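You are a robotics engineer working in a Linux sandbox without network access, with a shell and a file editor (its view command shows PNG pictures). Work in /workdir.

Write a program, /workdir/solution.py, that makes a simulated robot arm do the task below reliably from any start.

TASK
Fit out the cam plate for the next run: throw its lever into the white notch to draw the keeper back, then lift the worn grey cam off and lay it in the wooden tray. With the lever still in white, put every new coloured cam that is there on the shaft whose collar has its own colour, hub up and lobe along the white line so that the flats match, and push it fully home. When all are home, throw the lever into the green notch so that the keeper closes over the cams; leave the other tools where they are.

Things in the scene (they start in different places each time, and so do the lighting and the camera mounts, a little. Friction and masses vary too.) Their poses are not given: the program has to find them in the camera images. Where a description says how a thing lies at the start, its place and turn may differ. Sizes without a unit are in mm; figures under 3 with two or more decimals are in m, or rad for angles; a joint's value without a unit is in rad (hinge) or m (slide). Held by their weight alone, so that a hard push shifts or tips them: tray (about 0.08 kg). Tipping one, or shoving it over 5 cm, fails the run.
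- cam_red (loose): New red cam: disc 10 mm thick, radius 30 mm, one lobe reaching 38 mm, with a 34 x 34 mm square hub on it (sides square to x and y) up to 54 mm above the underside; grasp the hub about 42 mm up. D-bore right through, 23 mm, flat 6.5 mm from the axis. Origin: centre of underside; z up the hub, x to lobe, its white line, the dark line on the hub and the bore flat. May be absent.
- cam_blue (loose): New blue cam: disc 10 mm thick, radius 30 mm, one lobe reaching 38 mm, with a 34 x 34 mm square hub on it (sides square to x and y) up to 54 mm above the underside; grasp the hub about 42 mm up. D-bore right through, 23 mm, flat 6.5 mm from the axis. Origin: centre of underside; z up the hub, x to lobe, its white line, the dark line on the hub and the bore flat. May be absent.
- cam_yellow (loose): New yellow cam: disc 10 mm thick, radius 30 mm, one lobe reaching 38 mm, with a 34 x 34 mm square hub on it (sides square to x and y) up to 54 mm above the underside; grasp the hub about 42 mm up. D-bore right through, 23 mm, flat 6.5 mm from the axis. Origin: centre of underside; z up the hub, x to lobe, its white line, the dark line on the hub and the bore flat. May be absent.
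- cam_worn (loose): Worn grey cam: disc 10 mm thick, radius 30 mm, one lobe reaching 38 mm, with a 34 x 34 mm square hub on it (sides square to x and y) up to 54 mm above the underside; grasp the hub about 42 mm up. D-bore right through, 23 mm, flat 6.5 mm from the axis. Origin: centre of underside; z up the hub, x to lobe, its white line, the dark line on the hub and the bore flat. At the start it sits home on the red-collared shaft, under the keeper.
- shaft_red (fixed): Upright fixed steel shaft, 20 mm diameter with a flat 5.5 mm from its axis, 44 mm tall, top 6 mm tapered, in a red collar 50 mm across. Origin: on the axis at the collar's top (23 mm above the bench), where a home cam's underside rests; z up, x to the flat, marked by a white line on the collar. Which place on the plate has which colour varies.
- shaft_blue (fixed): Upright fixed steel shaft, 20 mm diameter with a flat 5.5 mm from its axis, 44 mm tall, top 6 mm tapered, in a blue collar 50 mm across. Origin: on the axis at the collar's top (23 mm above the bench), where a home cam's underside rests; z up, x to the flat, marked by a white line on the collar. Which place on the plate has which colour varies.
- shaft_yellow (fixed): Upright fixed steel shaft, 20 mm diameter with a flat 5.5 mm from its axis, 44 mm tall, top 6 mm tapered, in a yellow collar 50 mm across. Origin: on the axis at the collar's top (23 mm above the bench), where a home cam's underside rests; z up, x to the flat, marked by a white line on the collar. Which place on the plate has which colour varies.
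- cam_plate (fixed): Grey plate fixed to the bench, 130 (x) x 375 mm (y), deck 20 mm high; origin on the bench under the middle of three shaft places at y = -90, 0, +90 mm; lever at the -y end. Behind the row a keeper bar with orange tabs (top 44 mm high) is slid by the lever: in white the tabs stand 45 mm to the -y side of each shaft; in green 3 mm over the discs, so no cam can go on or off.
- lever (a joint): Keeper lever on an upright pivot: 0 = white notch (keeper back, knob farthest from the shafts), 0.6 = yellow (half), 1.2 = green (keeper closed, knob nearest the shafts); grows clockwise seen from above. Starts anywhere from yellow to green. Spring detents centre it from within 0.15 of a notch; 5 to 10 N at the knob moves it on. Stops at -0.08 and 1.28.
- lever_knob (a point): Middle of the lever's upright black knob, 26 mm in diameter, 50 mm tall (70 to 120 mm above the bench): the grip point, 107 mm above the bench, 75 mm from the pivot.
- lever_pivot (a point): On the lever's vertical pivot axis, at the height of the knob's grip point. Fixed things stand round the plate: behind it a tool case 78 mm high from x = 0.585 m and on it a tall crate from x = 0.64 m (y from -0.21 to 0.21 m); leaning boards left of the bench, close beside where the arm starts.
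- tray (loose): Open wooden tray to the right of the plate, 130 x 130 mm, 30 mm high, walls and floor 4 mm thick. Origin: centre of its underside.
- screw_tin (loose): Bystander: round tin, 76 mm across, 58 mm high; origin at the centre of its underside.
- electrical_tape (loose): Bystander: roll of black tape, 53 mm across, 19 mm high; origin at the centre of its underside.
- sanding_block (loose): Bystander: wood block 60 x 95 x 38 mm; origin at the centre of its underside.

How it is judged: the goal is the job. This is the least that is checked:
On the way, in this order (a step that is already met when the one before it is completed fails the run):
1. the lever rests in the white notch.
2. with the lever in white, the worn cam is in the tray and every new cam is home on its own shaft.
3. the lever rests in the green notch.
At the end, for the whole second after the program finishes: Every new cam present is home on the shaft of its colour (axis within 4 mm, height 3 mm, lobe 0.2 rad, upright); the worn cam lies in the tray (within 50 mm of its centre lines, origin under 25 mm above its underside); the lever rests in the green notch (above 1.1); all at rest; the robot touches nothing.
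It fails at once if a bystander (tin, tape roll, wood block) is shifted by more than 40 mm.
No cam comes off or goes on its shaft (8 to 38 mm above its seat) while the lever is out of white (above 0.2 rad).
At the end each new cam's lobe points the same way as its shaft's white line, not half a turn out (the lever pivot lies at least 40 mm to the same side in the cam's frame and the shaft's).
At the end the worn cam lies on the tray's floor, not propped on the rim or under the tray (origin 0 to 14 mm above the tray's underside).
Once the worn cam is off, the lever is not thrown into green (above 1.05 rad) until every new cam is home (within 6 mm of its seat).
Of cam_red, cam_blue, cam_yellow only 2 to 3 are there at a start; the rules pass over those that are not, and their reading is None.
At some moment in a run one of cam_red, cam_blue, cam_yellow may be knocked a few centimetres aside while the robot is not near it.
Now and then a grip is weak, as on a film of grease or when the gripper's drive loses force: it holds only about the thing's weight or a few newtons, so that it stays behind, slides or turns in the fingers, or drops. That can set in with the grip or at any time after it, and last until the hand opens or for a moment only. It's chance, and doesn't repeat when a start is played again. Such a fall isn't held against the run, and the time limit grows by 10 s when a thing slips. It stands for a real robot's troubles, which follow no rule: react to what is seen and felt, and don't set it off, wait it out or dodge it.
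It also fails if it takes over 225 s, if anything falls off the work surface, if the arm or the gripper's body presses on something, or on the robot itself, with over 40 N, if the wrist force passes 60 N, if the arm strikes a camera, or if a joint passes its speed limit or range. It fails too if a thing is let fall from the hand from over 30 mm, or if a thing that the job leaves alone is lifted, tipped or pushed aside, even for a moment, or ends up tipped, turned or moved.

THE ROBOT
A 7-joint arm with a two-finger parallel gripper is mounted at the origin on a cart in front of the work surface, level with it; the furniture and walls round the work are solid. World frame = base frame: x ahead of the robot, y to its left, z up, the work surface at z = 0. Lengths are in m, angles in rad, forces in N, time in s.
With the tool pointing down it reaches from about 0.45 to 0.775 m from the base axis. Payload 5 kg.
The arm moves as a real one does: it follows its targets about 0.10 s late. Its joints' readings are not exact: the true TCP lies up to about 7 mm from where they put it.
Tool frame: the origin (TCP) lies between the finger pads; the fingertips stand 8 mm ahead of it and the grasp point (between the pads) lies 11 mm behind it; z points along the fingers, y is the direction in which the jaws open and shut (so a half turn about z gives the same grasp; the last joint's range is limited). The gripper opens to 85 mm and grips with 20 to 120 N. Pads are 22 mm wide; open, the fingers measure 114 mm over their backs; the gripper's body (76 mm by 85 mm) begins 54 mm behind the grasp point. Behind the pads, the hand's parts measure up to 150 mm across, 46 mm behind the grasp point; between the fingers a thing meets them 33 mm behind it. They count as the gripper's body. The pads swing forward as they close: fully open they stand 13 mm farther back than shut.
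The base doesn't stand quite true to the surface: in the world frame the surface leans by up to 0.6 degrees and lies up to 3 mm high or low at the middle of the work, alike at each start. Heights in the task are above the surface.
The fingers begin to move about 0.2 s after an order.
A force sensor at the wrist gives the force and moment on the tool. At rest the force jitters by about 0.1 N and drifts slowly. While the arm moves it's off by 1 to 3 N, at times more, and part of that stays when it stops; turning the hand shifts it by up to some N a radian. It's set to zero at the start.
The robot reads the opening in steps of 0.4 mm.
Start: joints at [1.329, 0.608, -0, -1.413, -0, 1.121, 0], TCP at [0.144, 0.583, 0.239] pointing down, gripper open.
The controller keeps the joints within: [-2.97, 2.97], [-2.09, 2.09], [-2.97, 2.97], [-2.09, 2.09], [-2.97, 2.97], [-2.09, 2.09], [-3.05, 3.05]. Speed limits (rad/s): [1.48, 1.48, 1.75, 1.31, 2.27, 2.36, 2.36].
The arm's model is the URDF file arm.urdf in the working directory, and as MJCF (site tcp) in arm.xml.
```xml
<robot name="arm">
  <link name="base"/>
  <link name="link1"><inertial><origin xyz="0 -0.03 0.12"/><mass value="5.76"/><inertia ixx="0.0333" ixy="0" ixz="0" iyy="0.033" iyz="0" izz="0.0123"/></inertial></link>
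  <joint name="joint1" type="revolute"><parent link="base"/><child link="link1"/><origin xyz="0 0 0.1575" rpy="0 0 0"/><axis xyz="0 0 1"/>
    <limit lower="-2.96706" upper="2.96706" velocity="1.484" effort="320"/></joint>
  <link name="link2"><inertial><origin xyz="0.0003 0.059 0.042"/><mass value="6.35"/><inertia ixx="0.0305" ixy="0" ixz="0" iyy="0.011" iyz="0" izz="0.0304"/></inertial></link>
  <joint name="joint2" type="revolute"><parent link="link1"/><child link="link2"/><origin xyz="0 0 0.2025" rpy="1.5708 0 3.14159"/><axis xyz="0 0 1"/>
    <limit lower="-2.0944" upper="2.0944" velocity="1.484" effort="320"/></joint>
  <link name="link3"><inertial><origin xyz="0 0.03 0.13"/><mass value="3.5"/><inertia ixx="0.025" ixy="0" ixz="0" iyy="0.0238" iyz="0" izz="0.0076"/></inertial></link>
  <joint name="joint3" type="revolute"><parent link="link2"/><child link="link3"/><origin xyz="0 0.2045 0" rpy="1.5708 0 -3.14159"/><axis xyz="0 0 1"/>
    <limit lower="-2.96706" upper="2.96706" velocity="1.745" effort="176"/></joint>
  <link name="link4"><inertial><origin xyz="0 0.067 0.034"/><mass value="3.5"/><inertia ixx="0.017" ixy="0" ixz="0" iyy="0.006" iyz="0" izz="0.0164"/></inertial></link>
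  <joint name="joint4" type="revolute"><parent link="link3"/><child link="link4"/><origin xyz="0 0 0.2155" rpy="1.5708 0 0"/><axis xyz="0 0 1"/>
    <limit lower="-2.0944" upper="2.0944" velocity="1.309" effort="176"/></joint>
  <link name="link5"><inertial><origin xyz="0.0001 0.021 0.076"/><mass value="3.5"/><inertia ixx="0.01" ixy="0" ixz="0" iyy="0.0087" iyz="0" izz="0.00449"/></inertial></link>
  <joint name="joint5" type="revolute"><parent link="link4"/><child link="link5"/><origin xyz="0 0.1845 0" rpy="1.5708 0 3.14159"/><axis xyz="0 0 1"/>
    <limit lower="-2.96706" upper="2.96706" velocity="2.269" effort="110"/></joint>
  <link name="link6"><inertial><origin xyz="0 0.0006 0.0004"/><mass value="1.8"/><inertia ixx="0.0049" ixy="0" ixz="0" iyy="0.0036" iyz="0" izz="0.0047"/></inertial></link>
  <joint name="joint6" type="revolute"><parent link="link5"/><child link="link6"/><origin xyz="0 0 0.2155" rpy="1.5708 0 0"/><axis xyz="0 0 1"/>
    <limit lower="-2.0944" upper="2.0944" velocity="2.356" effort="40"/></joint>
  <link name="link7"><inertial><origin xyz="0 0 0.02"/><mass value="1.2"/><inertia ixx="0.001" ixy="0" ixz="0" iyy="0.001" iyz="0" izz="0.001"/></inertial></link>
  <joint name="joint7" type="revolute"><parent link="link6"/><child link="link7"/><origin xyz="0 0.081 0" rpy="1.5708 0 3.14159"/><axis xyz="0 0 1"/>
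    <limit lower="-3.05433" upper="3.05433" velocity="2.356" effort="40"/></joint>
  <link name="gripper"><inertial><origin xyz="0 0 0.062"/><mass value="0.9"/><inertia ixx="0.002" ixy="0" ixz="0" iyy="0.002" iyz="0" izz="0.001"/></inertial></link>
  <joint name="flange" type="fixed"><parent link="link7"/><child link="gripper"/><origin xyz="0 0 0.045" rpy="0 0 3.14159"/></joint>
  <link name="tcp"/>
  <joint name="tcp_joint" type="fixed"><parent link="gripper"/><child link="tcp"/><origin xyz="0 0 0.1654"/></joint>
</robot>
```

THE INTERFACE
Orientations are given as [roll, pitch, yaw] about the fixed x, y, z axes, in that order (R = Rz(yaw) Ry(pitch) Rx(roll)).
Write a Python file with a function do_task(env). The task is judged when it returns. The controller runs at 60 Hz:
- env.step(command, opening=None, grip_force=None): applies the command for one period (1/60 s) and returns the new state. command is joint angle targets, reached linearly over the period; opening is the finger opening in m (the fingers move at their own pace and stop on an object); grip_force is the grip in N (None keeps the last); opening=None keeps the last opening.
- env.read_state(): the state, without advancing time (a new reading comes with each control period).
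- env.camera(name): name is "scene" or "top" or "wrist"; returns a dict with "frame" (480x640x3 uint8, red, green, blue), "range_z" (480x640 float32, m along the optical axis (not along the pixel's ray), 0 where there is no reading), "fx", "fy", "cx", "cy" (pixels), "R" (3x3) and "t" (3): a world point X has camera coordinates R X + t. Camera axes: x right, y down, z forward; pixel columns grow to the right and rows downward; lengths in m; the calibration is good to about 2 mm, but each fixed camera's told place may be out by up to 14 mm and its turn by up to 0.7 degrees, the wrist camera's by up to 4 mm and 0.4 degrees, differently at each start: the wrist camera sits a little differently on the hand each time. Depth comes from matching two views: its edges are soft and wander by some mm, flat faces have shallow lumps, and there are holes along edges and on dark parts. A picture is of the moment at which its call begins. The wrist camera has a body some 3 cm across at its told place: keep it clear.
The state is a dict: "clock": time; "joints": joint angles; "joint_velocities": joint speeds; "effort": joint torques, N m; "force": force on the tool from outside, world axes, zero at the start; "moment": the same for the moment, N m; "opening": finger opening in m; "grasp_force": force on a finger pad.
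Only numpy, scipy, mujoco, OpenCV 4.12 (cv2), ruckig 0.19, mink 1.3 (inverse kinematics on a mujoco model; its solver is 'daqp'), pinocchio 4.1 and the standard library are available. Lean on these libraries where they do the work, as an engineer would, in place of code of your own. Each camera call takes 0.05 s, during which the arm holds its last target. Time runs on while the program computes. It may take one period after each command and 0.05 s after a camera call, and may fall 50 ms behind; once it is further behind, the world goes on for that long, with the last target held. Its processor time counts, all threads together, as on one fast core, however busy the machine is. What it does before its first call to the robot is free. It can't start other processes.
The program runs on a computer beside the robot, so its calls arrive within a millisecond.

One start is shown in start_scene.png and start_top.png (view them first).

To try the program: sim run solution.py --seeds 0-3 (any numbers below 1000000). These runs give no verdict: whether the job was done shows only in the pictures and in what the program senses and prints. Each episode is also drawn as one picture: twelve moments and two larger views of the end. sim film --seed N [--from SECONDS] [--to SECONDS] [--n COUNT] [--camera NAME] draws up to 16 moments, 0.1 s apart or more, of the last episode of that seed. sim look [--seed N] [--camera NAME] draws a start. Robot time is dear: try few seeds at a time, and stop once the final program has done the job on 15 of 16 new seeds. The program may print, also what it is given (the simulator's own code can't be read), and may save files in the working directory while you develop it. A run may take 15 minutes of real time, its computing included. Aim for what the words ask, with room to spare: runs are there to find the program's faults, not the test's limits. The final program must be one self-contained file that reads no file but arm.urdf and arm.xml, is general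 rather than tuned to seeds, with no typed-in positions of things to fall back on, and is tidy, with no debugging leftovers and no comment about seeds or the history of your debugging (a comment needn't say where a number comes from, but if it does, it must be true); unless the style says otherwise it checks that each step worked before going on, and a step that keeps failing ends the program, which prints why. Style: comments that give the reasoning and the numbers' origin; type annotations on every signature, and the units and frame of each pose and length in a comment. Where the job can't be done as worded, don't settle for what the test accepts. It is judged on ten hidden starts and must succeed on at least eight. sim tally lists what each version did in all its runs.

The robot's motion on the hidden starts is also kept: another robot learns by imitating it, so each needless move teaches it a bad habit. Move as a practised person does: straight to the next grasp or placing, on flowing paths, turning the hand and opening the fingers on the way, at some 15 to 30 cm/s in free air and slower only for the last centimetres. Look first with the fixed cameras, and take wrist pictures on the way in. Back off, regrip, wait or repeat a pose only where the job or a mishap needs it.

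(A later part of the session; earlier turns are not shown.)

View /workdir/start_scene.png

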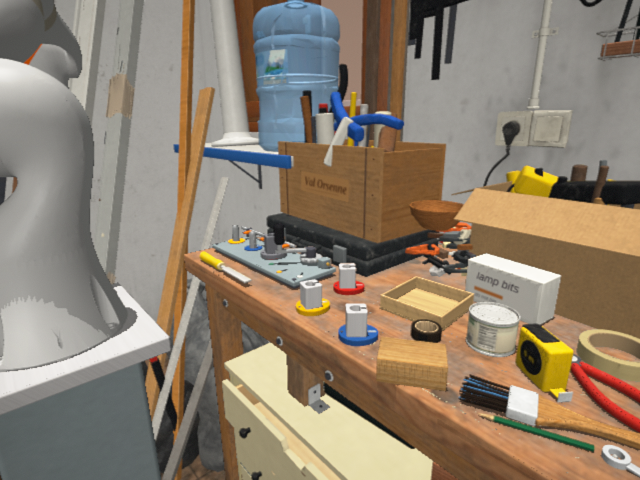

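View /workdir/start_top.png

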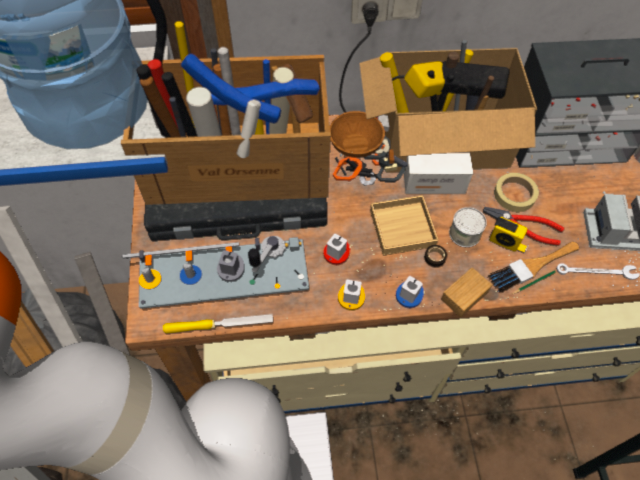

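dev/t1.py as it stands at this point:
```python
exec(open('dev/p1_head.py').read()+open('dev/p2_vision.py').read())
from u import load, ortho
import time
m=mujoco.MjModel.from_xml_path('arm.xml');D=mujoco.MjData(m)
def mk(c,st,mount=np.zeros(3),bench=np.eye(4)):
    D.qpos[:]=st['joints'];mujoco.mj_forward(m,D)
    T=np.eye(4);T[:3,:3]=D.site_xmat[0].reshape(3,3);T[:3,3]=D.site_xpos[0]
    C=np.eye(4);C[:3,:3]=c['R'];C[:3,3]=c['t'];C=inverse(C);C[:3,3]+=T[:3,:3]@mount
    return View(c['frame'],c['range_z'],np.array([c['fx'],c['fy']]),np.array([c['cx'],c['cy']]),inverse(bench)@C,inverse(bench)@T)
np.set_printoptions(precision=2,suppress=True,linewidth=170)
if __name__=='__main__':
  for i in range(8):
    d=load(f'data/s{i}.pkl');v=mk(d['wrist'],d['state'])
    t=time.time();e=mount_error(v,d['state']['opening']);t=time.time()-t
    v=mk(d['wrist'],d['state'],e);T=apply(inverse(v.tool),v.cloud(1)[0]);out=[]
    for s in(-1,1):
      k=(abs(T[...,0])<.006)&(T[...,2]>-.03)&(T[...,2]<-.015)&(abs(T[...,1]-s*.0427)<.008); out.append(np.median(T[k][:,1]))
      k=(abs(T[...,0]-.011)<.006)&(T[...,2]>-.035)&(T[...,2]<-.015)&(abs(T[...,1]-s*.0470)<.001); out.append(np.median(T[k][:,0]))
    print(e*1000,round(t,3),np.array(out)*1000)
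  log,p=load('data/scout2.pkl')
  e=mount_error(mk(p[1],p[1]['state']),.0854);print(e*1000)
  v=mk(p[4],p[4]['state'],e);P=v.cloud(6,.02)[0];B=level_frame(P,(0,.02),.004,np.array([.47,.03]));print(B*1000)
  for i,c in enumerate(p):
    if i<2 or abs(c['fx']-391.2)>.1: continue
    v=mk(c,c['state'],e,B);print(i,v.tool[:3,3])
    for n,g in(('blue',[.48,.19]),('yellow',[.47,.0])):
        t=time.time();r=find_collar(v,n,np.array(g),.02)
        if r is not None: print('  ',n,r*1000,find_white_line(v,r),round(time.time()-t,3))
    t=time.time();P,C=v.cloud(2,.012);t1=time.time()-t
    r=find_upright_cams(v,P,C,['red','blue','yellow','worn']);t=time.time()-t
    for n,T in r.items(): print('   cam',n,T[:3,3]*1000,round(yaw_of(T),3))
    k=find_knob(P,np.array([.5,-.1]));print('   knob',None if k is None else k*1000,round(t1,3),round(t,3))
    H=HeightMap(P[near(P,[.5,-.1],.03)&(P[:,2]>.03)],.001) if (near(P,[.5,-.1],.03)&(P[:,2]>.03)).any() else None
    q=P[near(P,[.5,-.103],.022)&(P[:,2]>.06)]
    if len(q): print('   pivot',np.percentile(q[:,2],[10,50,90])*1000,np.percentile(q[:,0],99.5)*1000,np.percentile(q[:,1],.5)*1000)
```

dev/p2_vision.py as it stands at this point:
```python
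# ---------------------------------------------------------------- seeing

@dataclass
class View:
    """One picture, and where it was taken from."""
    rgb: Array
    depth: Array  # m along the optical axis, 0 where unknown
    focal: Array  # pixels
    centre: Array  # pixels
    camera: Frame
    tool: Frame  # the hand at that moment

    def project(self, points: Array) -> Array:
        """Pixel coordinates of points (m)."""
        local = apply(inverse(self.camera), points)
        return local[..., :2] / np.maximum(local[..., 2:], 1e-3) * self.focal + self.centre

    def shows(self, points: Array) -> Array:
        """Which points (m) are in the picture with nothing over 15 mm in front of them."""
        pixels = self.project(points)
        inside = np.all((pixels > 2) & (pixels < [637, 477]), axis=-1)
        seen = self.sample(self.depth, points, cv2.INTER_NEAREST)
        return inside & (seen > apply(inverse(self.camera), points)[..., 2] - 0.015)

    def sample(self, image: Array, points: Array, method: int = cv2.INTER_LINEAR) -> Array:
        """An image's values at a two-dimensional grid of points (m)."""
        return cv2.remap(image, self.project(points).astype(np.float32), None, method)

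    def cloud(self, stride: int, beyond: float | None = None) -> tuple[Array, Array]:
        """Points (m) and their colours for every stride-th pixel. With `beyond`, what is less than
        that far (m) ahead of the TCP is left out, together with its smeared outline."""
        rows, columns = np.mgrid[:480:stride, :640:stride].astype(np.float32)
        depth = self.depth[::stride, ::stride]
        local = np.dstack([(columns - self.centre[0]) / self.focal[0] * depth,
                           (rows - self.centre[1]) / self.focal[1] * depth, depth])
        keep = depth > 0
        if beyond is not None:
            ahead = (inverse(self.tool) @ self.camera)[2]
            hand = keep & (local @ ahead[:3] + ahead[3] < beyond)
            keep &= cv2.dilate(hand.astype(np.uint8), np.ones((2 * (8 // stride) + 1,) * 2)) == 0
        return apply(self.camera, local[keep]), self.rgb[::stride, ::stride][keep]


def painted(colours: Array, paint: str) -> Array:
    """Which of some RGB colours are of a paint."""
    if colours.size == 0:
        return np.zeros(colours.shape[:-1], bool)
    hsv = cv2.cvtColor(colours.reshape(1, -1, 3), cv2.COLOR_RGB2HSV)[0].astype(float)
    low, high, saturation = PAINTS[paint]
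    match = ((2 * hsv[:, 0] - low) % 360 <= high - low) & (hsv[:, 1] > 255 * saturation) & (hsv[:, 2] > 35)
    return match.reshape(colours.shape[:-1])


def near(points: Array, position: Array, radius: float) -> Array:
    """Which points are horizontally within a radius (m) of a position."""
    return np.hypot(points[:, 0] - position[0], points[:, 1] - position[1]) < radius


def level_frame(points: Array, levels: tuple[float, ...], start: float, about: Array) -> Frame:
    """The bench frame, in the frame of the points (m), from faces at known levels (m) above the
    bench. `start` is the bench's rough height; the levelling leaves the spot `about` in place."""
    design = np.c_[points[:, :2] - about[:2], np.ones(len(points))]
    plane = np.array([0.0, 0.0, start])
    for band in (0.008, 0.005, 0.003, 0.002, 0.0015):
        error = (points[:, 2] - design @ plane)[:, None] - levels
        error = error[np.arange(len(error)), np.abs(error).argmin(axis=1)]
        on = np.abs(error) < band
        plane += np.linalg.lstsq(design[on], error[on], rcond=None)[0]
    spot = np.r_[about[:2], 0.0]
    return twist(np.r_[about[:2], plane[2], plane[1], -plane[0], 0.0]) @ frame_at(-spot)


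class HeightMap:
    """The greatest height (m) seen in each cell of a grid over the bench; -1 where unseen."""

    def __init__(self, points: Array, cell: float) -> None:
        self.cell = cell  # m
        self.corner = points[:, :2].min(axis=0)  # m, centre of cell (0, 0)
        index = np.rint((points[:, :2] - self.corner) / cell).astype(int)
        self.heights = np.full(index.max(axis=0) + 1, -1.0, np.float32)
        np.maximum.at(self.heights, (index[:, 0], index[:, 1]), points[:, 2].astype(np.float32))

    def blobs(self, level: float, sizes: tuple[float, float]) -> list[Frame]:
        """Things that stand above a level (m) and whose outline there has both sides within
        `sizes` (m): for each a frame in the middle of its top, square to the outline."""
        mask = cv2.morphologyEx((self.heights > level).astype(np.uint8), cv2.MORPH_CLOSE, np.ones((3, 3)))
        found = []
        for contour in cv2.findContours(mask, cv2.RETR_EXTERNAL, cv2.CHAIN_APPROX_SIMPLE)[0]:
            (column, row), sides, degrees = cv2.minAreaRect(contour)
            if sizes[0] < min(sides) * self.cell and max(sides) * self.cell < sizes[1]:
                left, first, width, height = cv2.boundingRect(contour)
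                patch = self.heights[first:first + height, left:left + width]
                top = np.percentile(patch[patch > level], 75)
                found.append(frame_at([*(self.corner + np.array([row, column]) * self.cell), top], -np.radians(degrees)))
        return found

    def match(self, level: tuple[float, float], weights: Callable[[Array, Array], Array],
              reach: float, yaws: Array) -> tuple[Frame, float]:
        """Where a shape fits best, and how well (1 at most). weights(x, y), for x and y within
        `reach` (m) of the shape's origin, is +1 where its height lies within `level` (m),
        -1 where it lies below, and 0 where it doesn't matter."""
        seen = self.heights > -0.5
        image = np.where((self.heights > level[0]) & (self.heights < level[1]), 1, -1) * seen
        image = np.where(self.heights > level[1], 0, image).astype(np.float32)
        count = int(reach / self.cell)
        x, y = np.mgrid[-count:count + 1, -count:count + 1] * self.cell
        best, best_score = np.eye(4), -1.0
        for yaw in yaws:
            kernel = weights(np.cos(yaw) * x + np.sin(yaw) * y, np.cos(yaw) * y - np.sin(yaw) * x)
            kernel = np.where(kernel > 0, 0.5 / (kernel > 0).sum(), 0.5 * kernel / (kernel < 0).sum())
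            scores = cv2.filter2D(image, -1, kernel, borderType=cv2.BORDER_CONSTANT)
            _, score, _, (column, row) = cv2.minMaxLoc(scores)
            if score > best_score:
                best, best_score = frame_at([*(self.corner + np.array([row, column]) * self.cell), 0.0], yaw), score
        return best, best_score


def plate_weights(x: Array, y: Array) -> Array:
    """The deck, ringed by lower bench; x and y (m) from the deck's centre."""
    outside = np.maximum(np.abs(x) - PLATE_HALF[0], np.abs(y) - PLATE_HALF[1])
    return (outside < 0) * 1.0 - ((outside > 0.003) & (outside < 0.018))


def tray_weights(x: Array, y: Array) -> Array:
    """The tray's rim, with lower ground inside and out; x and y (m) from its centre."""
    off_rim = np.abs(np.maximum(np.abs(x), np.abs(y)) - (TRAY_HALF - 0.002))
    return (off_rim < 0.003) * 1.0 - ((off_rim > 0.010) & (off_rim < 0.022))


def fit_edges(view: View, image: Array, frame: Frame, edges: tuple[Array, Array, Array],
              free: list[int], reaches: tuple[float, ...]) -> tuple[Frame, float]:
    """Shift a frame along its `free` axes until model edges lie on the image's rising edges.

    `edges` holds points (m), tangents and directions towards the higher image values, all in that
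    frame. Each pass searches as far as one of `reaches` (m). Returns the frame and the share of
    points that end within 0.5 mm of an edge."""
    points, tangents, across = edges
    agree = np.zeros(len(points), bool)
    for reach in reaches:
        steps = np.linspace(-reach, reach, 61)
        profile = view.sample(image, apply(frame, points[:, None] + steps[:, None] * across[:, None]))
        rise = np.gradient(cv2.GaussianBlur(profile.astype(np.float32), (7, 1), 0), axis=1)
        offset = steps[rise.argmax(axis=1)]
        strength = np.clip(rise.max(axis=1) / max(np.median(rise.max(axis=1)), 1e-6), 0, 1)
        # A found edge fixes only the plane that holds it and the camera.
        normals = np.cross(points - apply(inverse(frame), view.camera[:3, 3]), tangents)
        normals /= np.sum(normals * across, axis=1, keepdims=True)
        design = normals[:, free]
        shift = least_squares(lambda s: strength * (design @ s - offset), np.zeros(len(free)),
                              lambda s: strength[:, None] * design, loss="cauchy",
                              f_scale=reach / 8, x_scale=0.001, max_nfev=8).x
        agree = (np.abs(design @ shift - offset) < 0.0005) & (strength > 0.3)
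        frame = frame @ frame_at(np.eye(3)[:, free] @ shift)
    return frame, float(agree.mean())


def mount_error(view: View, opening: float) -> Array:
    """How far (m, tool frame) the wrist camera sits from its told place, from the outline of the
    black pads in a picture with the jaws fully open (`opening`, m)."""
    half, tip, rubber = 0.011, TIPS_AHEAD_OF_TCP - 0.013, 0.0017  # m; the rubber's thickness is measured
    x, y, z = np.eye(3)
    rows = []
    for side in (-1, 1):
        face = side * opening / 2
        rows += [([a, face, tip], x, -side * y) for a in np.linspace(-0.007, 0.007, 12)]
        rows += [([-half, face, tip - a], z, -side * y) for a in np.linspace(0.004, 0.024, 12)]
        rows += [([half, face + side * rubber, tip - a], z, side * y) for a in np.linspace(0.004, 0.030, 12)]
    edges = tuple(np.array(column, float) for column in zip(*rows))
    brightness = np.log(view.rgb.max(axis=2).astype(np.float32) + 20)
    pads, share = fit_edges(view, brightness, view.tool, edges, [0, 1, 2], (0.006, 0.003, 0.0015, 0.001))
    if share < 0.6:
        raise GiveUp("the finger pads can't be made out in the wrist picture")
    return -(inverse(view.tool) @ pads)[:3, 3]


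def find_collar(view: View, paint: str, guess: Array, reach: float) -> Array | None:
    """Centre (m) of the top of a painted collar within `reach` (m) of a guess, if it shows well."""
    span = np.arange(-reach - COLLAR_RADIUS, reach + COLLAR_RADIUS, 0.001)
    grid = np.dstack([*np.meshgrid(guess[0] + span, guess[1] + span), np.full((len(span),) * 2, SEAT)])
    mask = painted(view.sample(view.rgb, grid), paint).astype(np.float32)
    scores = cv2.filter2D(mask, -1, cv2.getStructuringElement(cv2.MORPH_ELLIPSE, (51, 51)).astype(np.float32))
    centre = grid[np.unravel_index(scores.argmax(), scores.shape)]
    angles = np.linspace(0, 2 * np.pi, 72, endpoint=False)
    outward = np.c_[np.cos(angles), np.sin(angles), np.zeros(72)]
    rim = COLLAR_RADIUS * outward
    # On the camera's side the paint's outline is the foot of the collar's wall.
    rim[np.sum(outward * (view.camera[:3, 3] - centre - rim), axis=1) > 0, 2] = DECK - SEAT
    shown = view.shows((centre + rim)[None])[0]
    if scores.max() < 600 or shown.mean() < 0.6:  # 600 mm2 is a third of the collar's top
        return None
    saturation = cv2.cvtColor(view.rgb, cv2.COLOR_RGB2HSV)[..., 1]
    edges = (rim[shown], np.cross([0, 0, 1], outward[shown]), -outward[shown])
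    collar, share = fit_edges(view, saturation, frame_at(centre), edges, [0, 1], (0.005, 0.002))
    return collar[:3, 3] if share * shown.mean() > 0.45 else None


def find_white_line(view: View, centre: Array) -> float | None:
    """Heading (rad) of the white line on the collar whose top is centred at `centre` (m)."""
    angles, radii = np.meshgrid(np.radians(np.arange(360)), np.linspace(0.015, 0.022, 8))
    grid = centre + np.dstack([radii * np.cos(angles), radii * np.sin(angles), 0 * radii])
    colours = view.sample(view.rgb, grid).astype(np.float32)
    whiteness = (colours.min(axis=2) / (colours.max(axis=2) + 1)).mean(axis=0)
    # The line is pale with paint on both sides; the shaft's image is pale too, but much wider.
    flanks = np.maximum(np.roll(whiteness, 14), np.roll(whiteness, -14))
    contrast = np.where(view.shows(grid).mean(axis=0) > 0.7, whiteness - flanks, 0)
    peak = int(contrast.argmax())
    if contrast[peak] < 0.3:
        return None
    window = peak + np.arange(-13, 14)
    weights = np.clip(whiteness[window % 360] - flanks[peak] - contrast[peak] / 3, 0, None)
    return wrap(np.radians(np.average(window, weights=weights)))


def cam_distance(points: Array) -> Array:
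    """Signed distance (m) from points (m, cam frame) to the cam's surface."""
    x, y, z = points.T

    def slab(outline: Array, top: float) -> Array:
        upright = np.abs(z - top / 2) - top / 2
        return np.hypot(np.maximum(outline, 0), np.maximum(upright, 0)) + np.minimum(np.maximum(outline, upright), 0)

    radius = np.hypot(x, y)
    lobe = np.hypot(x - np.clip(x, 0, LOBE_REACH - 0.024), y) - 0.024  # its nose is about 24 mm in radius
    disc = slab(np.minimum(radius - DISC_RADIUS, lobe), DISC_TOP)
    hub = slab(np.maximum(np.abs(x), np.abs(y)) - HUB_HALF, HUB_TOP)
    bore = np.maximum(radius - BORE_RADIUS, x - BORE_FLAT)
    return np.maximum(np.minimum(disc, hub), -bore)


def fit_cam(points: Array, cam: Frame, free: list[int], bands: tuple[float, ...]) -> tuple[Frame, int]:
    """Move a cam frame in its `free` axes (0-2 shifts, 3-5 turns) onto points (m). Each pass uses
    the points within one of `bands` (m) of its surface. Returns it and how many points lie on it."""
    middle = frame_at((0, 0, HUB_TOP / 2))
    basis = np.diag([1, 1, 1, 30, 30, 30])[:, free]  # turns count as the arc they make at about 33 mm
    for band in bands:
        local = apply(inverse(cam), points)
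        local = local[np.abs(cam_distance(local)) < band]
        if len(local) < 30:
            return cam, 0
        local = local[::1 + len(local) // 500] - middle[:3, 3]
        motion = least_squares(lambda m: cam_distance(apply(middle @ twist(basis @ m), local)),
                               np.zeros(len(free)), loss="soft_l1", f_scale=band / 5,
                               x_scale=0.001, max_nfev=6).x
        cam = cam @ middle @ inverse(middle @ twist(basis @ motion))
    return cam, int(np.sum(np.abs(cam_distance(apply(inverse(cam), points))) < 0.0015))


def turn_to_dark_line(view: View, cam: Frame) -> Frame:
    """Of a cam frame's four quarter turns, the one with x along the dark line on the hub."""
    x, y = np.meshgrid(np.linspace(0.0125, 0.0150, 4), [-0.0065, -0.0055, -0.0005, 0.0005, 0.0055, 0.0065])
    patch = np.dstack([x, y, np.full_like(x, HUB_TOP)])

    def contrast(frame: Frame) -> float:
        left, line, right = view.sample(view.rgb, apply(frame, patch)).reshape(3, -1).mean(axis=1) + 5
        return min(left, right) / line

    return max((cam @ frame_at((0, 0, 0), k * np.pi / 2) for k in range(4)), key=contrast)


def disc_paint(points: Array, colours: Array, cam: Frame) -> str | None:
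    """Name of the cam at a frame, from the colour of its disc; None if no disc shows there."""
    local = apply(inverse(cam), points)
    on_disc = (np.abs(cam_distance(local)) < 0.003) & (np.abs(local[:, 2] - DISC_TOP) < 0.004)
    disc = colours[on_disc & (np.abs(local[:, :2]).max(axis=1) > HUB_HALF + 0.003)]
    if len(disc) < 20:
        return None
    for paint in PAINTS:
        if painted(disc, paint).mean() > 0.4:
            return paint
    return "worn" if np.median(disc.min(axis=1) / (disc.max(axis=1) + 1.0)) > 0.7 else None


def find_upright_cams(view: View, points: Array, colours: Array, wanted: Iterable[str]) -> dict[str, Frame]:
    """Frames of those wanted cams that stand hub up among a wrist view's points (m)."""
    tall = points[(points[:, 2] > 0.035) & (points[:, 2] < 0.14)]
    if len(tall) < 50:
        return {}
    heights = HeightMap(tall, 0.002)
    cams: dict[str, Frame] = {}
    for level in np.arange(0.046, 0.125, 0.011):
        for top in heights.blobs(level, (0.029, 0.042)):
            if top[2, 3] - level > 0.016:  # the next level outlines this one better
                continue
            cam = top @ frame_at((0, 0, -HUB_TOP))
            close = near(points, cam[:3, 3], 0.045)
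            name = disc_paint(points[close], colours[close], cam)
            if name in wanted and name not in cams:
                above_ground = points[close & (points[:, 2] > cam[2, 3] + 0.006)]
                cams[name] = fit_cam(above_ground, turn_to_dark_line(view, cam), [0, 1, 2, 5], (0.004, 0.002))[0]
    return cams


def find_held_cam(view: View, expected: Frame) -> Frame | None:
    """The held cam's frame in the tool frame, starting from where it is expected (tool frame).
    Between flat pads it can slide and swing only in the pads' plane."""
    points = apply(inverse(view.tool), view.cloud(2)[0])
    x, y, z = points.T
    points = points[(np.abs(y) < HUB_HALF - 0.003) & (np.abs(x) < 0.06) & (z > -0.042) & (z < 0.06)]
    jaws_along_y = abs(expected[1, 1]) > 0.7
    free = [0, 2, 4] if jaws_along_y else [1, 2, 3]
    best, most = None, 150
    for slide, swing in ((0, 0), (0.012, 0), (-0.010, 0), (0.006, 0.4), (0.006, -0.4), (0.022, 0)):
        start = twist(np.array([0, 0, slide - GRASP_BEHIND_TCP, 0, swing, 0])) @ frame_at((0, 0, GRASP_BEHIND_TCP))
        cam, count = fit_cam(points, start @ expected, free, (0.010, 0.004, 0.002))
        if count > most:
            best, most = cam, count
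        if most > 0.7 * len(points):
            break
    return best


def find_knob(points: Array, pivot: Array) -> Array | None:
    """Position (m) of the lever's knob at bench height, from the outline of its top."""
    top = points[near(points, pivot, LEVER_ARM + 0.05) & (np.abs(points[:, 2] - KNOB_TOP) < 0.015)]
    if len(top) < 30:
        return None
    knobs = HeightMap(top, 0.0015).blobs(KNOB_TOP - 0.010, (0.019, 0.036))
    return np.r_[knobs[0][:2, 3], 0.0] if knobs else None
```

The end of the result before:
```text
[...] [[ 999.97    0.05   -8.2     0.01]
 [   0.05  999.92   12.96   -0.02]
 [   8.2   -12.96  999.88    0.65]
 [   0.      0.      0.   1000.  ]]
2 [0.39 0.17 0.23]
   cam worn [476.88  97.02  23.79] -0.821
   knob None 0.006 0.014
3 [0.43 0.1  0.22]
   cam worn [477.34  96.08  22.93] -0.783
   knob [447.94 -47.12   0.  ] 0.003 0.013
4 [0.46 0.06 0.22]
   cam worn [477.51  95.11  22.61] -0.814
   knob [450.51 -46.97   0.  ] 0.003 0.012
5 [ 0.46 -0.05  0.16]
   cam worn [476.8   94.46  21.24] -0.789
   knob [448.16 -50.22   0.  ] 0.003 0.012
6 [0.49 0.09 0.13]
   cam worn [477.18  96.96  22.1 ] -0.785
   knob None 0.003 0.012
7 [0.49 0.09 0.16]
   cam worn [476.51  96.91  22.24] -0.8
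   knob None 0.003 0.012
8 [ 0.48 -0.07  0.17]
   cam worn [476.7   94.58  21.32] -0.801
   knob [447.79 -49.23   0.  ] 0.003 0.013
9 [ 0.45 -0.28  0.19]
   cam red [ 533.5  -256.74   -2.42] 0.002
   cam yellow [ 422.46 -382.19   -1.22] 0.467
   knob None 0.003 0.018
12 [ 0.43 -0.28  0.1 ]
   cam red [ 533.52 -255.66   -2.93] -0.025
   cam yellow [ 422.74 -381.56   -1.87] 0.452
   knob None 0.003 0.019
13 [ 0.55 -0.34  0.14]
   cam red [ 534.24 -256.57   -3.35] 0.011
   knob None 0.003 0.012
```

```bash
cd /workdir; cat > dev/t2.py <<'E'
exec(open('dev/t1.py').read().split("if __name__")[0])
log,p=load('data/scout2.pkl')
e=mount_error(mk(p[1],p[1]['state']),.0854)
v=mk(p[4],p[4]['state'],e);P=v.cloud(6,.02)[0];B=level_frame(P,(0,.02),.004,np.array([.47,.03]))
def orth(v,c,r,res=.0001):
    s=np.arange(r,-r,-res);X,Y=np.meshgrid(c[0]+s,c[1]+s,indexing='ij');im=v.sample(v.rgb,np.dstack([X,Y,X*0+c[2]]),cv2.INTER_CUBIC)[...,::-1].copy()
    n=len(s)//2
    for k in range(0,len(s),int(round(.01/res))): cv2.line(im,(k,0),(k,len(s)),(0,255,0),1);cv2.line(im,(0,k),(len(s),k),(0,255,0),1)
    return im
v=mk(p[6],p[6]['state'],e,B)
a=[orth(v,[.48,.185,.022],.03),orth(v,[.467,.005,.022],.03)]
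cv2.circle(a[0],(300,300),250,(0,0,255));cv2.circle(a[1],(300,300),250,(0,0,255))
v=mk(p[5],p[5]['state'],e,B);P=v.cloud(1)[0];q=P[near(P,[.5,-.103],.01)];z=np.median(q[:,2]);print(z)
a.append(orth(v,[.505,-.1,z],.03))
v=mk(p[12],p[12]['state'],e,B)
b=[orth(v,[.5335,-.25566,.051],.03),orth(v,[.5335,-.25566,.007],.06,.0002)]
v=mk(p[7],p[7]['state'],e,B);b.append(orth(v,[.48,.185,.066],.03))
cv2.imwrite('pics/a.png',np.vstack([np.hstack(a),np.hstack(b)]))
P=v.cloud(1)[0];q=P[near(P,[.484,.186],.014)]
c=q[q[:,2]>.062].mean(0);r=np.hypot(*(q[:,:2]-c[:2]).T)
for k in range(13): print(k,np.percentile(q[(r>k*.001)&(r<k*.001+.001),2],[10,50,90])*1000)
E
python dev/t2.py
```

View /workdir/pics/a.png

```text
0.05539803084498593
0 [65.24 66.34 67.08]
1 [65.12 66.17 66.78]
2 [65.43 66.39 67.27]
3 [65.69 66.53 67.43]
4 [65.34 66.3  67.19]
5 [63.91 66.07 67.21]
6 [35.44 65.26 66.79]
7 [25.81 64.23 66.38]
8 [23.24 60.42 64.92]
9 [22.76 51.65 60.53]
10 [22.57 26.64 51.75]
11 [22.2  23.78 43.24]
12 [21.94 23.36 35.77]
```

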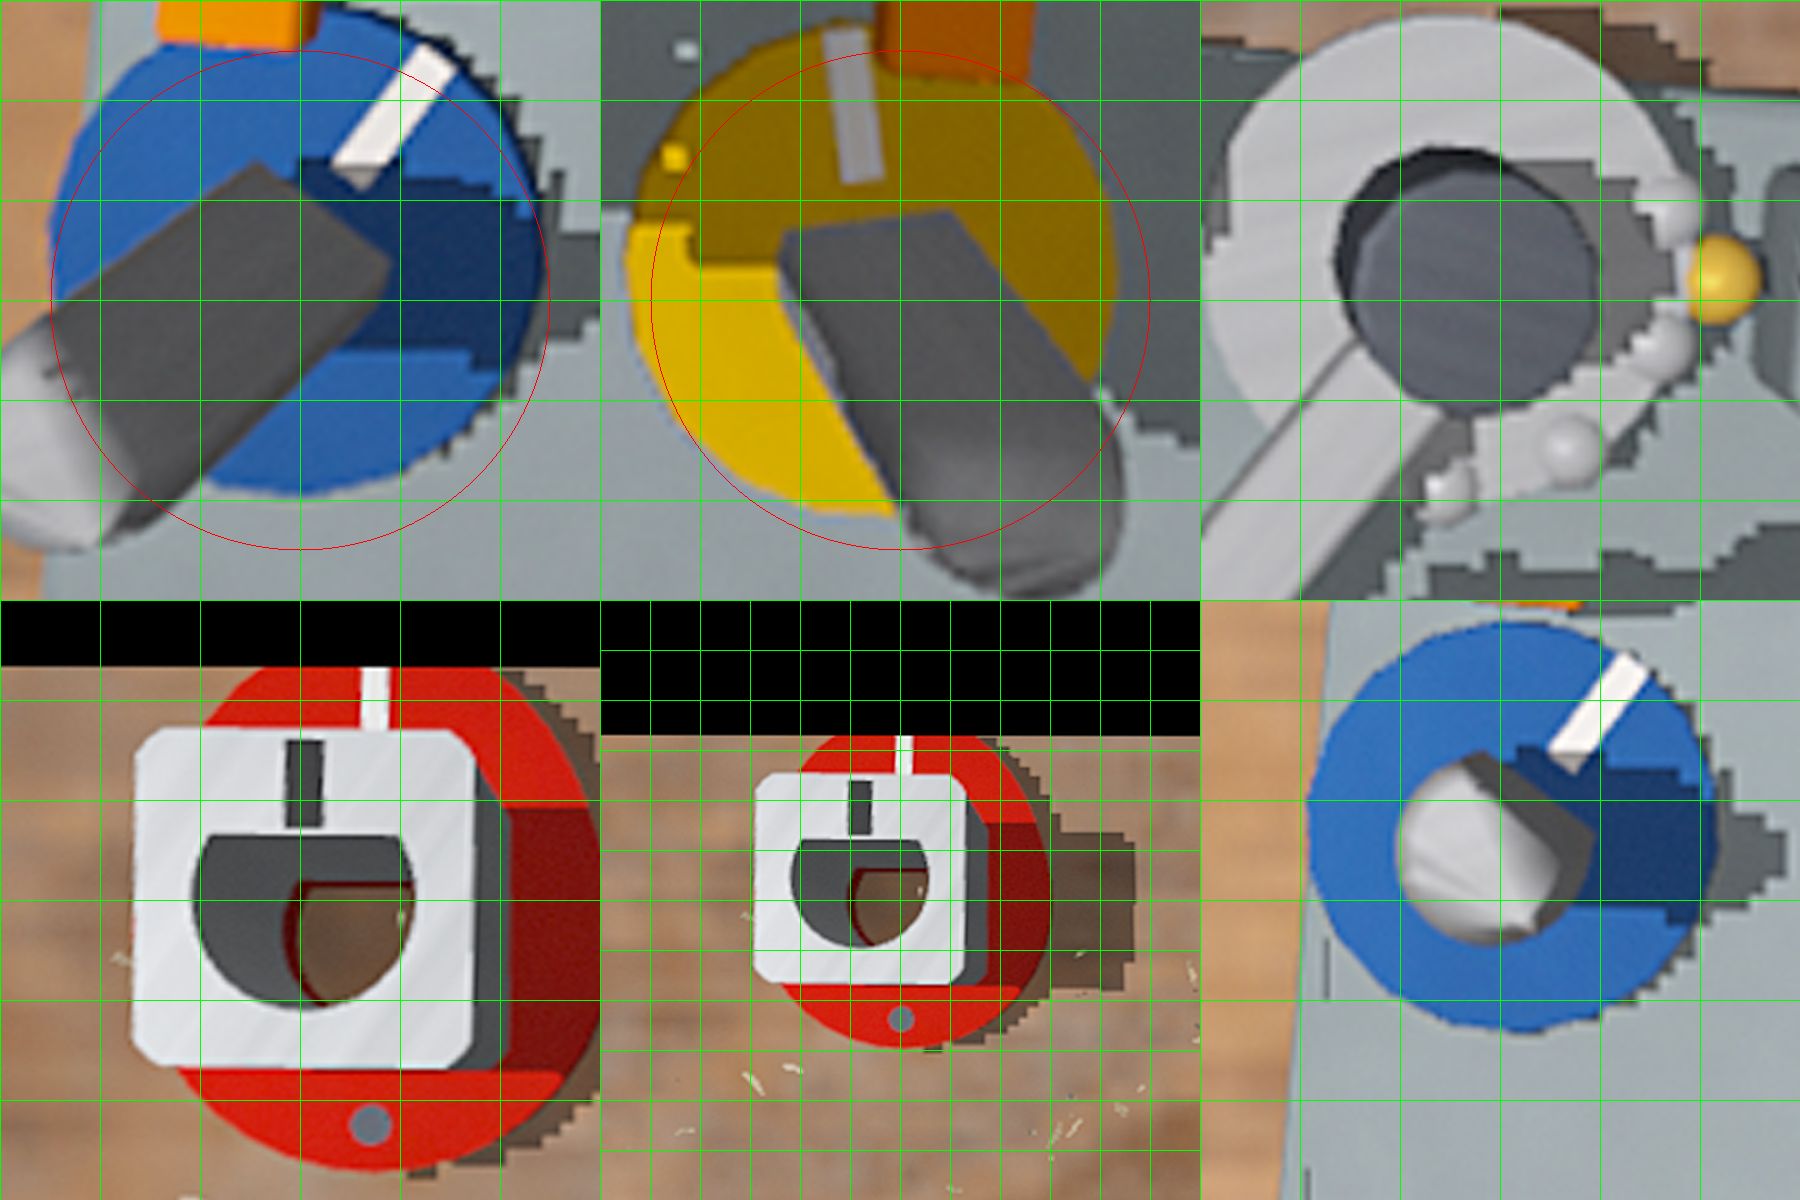

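```bash
cd /workdir; cat > dev/t2.py <<'E'
src=open('dev/t1.py').read().split("if __name__")[0]
exec(src)
log,p=load('data/scout2.pkl')
e=mount_error(mk(p[1],p[1]['state']),.0854)
v=mk(p[4],p[4]['state'],e);P=v.cloud(6,.02)[0];B=level_frame(P,(0,.02),.004,np.array([.47,.03]))
fe=fit_edges
def fit_edges(*a):
    r=fe(*a);print(a[2][:3,3]*1000,r[0][:3,3]*1000,r[1],len(a[3][0]));return r
for i in (4,6,7):
  v=mk(p[i],p[i]['state'],e,B)
  print(find_collar(v,'blue',np.array([.48,.19]),.02),find_collar(v,'yellow',np.array([.47,.0]),.02))
print(v.sample(v.rgb,np.array([[[.5,.19,.022],[.467,.02,.022]]])))
E
python dev/t2.py
```

```text
[485. 183.  23.] [485.05 184.96  23.  ] 0.4482758620689655 58
[470.   6.  23.] [470.99   6.06  23.  ] 0.42857142857142855 63
None None
[485. 185.  23.] [484.89 186.44  23.  ] 0.45098039215686275 51
[470.   8.  23.] [469.81   6.85  23.  ] 0.5192307692307693 52
None None
[484. 186.  23.] [485.41 186.1   23.  ] 0.3888888888888889 72
None None
[[[ 50 111 182]
  [116 120 126]]]
```

```bash
cd /workdir; cat >> dev/t2.py <<'E'
for i,n,c in((4,'b',[.48505,.18496]),(7,'b',[.48541,.1861]),(6,'y',[.46981,.00685]),(5,'y',[.4698,.005])):
  v=mk(p[i],p[i]['state'],e,B)
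  a=np.radians(np.arange(0,360,15))[:,None];r=np.linspace(.021,.029,81)[None]
  g=np.dstack([c[0]+r*np.cos(a),c[1]+r*np.sin(a),0*r*a+.023])
  f=v.rgb.astype('f4')
  for im in(cv2.cvtColor(v.rgb,cv2.COLOR_RGB2HSV)[...,1].astype('f4'),f.max(2)-f.min(2)):
    pr=cv2.GaussianBlur(v.sample(im,g),(15,1),0);print(n,(r[0][np.gradient(pr,axis=1).argmin(1)]*1000).round(1))
E
python dev/t2.py | tail -8
```

```text
b [23.4 24.2 23.8 23.6 23.  22.5 26.9 24.1 23.8 24.4 23.1 23.8 24.1 24.3 24.8 25.3 25.5 25.4 25.9 26.4 26.  26.1 25.3 25.1]
b [22.7 24.2 23.8 23.6 23.  22.5 26.9 24.1 23.8 24.4 23.1 23.7 23.6 24.2 24.7 25.1 25.3 25.3 25.9 25.8 25.8 25.1 25.2 25.1]
b [23.7 23.8 23.9 24.3 24.2 24.  24.2 24.9 24.8 24.7 24.8 25.  25.1 24.8 24.9 24.8 24.6 24.1 23.9 24.  24.1 23.8 23.6 23.9]
b [23.7 23.7 23.8 24.2 24.1 24.  24.2 24.9 24.8 24.7 24.8 25.  25.1 24.7 24.7 24.7 24.6 24.1 23.9 24.  23.9 23.7 23.5 23.8]
y [22.3 26.  26.4 26.4 26.  25.9 25.4 25.5 25.1 24.5 24.1 23.9 23.7 23.  27.4 23.6 23.4 22.8 23.2 23.3 23.3 23.9 28.6 21. ]
y [25.7 25.9 26.3 26.3 25.7 25.9 25.4 25.4 25.  24.5 24.1 23.9 23.7 23.  27.4 23.6 26.5 22.8 23.1 23.3 23.2 23.8 28.6 22.6]
y [24.  21.  24.  24.1 23.7 23.3 23.8 23.7 27.2 24.4 28.3 24.1 23.8 24.2 24.4 24.9 24.6 24.5 25.3 25.  24.9 25.2 25.1 25.1]
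y [24.4 22.8 23.9 24.1 23.7 23.3 23.7 23.7 27.2 24.4 28.3 24.2 23.7 24.2 24.4 24.7 24.5 24.5 25.2 25.  24.8 24.8 24.8 25.1]
```

```bash
cd /workdir; python - <<'E'
s=open('dev/p2_vision.py').read()
s=s.replace('''              free: list[int], reaches: tuple[float, ...]) -> tuple[Frame, float]:
    """Shift a frame along its `free` axes until model edges lie on the image's rising edges.
''','''              free: list[int], reaches: tuple[float, ...]) -> tuple[Frame, float]:
    """Shift a frame along its `free` axes (0-2) until model edges lie on the image's rising edges.
    With 3 among them the whole outline may swell or shrink too, as blur makes it seem to.
''')
s=s.replace("design = normals[:, free]","design = np.c_[normals, np.ones(len(normals))][:, free]")
s=s.replace("np.eye(3)[:, free] @ shift","np.eye(3, 4)[:, free] @ shift")
s=s.replace("edges, [0, 1], (0.005, 0.002))","edges, [0, 1, 3], (0.005, 0.003))")
open('dev/p2_vision.py','w').write(s)
E
sed -i 's/P\[:,2\]>.06)\]/P[:,2]>.05)]/' dev/t1.py; python dev/t1.py | tail -n +14
```

```text
2 [0.39 0.17 0.23]
   blue [485.67 184.98  23.  ] -0.6396385971271137 0.006
   yellow [469.92   6.68  23.  ] 0.12532958456758836 0.006
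   cam worn [476.88  97.02  23.79] -0.821
   knob None 0.005 0.016
3 [0.43 0.1  0.22]
   blue [485.57 184.11  23.  ] -0.6376250198046058 0.006
   yellow [470.01   6.1   23.  ] 0.1269817709574652 0.005
   cam worn [477.34  96.08  22.93] -0.783
   knob [447.94 -47.12   0.  ] 0.003 0.014
   pivot [53.37 56.34 57.59] 516.7470428036723 -108.750364750832
4 [0.46 0.06 0.22]
   blue [485.12 183.98  23.  ] -0.6392609279377677 0.006
   yellow [470.04   6.04  23.  ] 0.12632238230737203 0.006
   cam worn [477.51  95.11  22.61] -0.814
   knob [450.51 -46.97   0.  ] 0.003 0.014
   pivot [52.98 56.   57.25] 517.6143346768406 -107.90851533529924
5 [ 0.46 -0.05  0.16]
   yellow [469.73   4.6   23.  ] 0.1331105896523268 0.005
   cam worn [476.8   94.46  21.24] -0.789
   knob [448.16 -50.22   0.  ] 0.003 0.013
   pivot [53.38 55.22 56.37] 517.1294186691782 -108.28311424626351
6 [0.49 0.09 0.13]
   blue [485.13 185.34  23.  ] -0.6385706948836489 0.006
   yellow [470.06   7.84  23.  ] 0.12602885951774212 0.005
   cam worn [477.18  96.96  22.1 ] -0.785
   knob None 0.003 0.013
   pivot [52.11 54.94 56.2 ] 517.2351426185197 -93.86757476531494
7 [0.49 0.09 0.16]
   blue [484.78 186.26  23.  ] -0.6415348737147646 0.006
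   cam worn [476.51  96.91  22.24] -0.8
   knob None 0.003 0.014
8 [ 0.48 -0.07  0.17]
   yellow [469.98   3.82  23.  ] 0.13580777596562132 0.006
   cam worn [476.7   94.58  21.32] -0.801
   knob [447.79 -49.23   0.  ] 0.003 0.014
   pivot [52.87 55.26 56.37] 516.2769062323273 -108.73792191878626
9 [ 0.45 -0.28  0.19]
   cam red [ 533.5  -256.74   -2.42] 0.002
   cam yellow [ 422.46 -382.19   -1.22] 0.467
   knob None 0.003 0.02
   pivot [51.31 53.25 54.28] 515.4757188883942 -113.75316543043371
12 [ 0.43 -0.28  0.1 ]
   cam red [ 533.52 -255.66   -2.93] -0.025
   cam yellow [ 422.74 -381.56   -1.87] 0.452
   knob None 0.003 0.021
13 [ 0.55 -0.34  0.14]
   cam red [ 534.24 -256.57   -3.35] 0.011
   knob None 0.003 0.013
```

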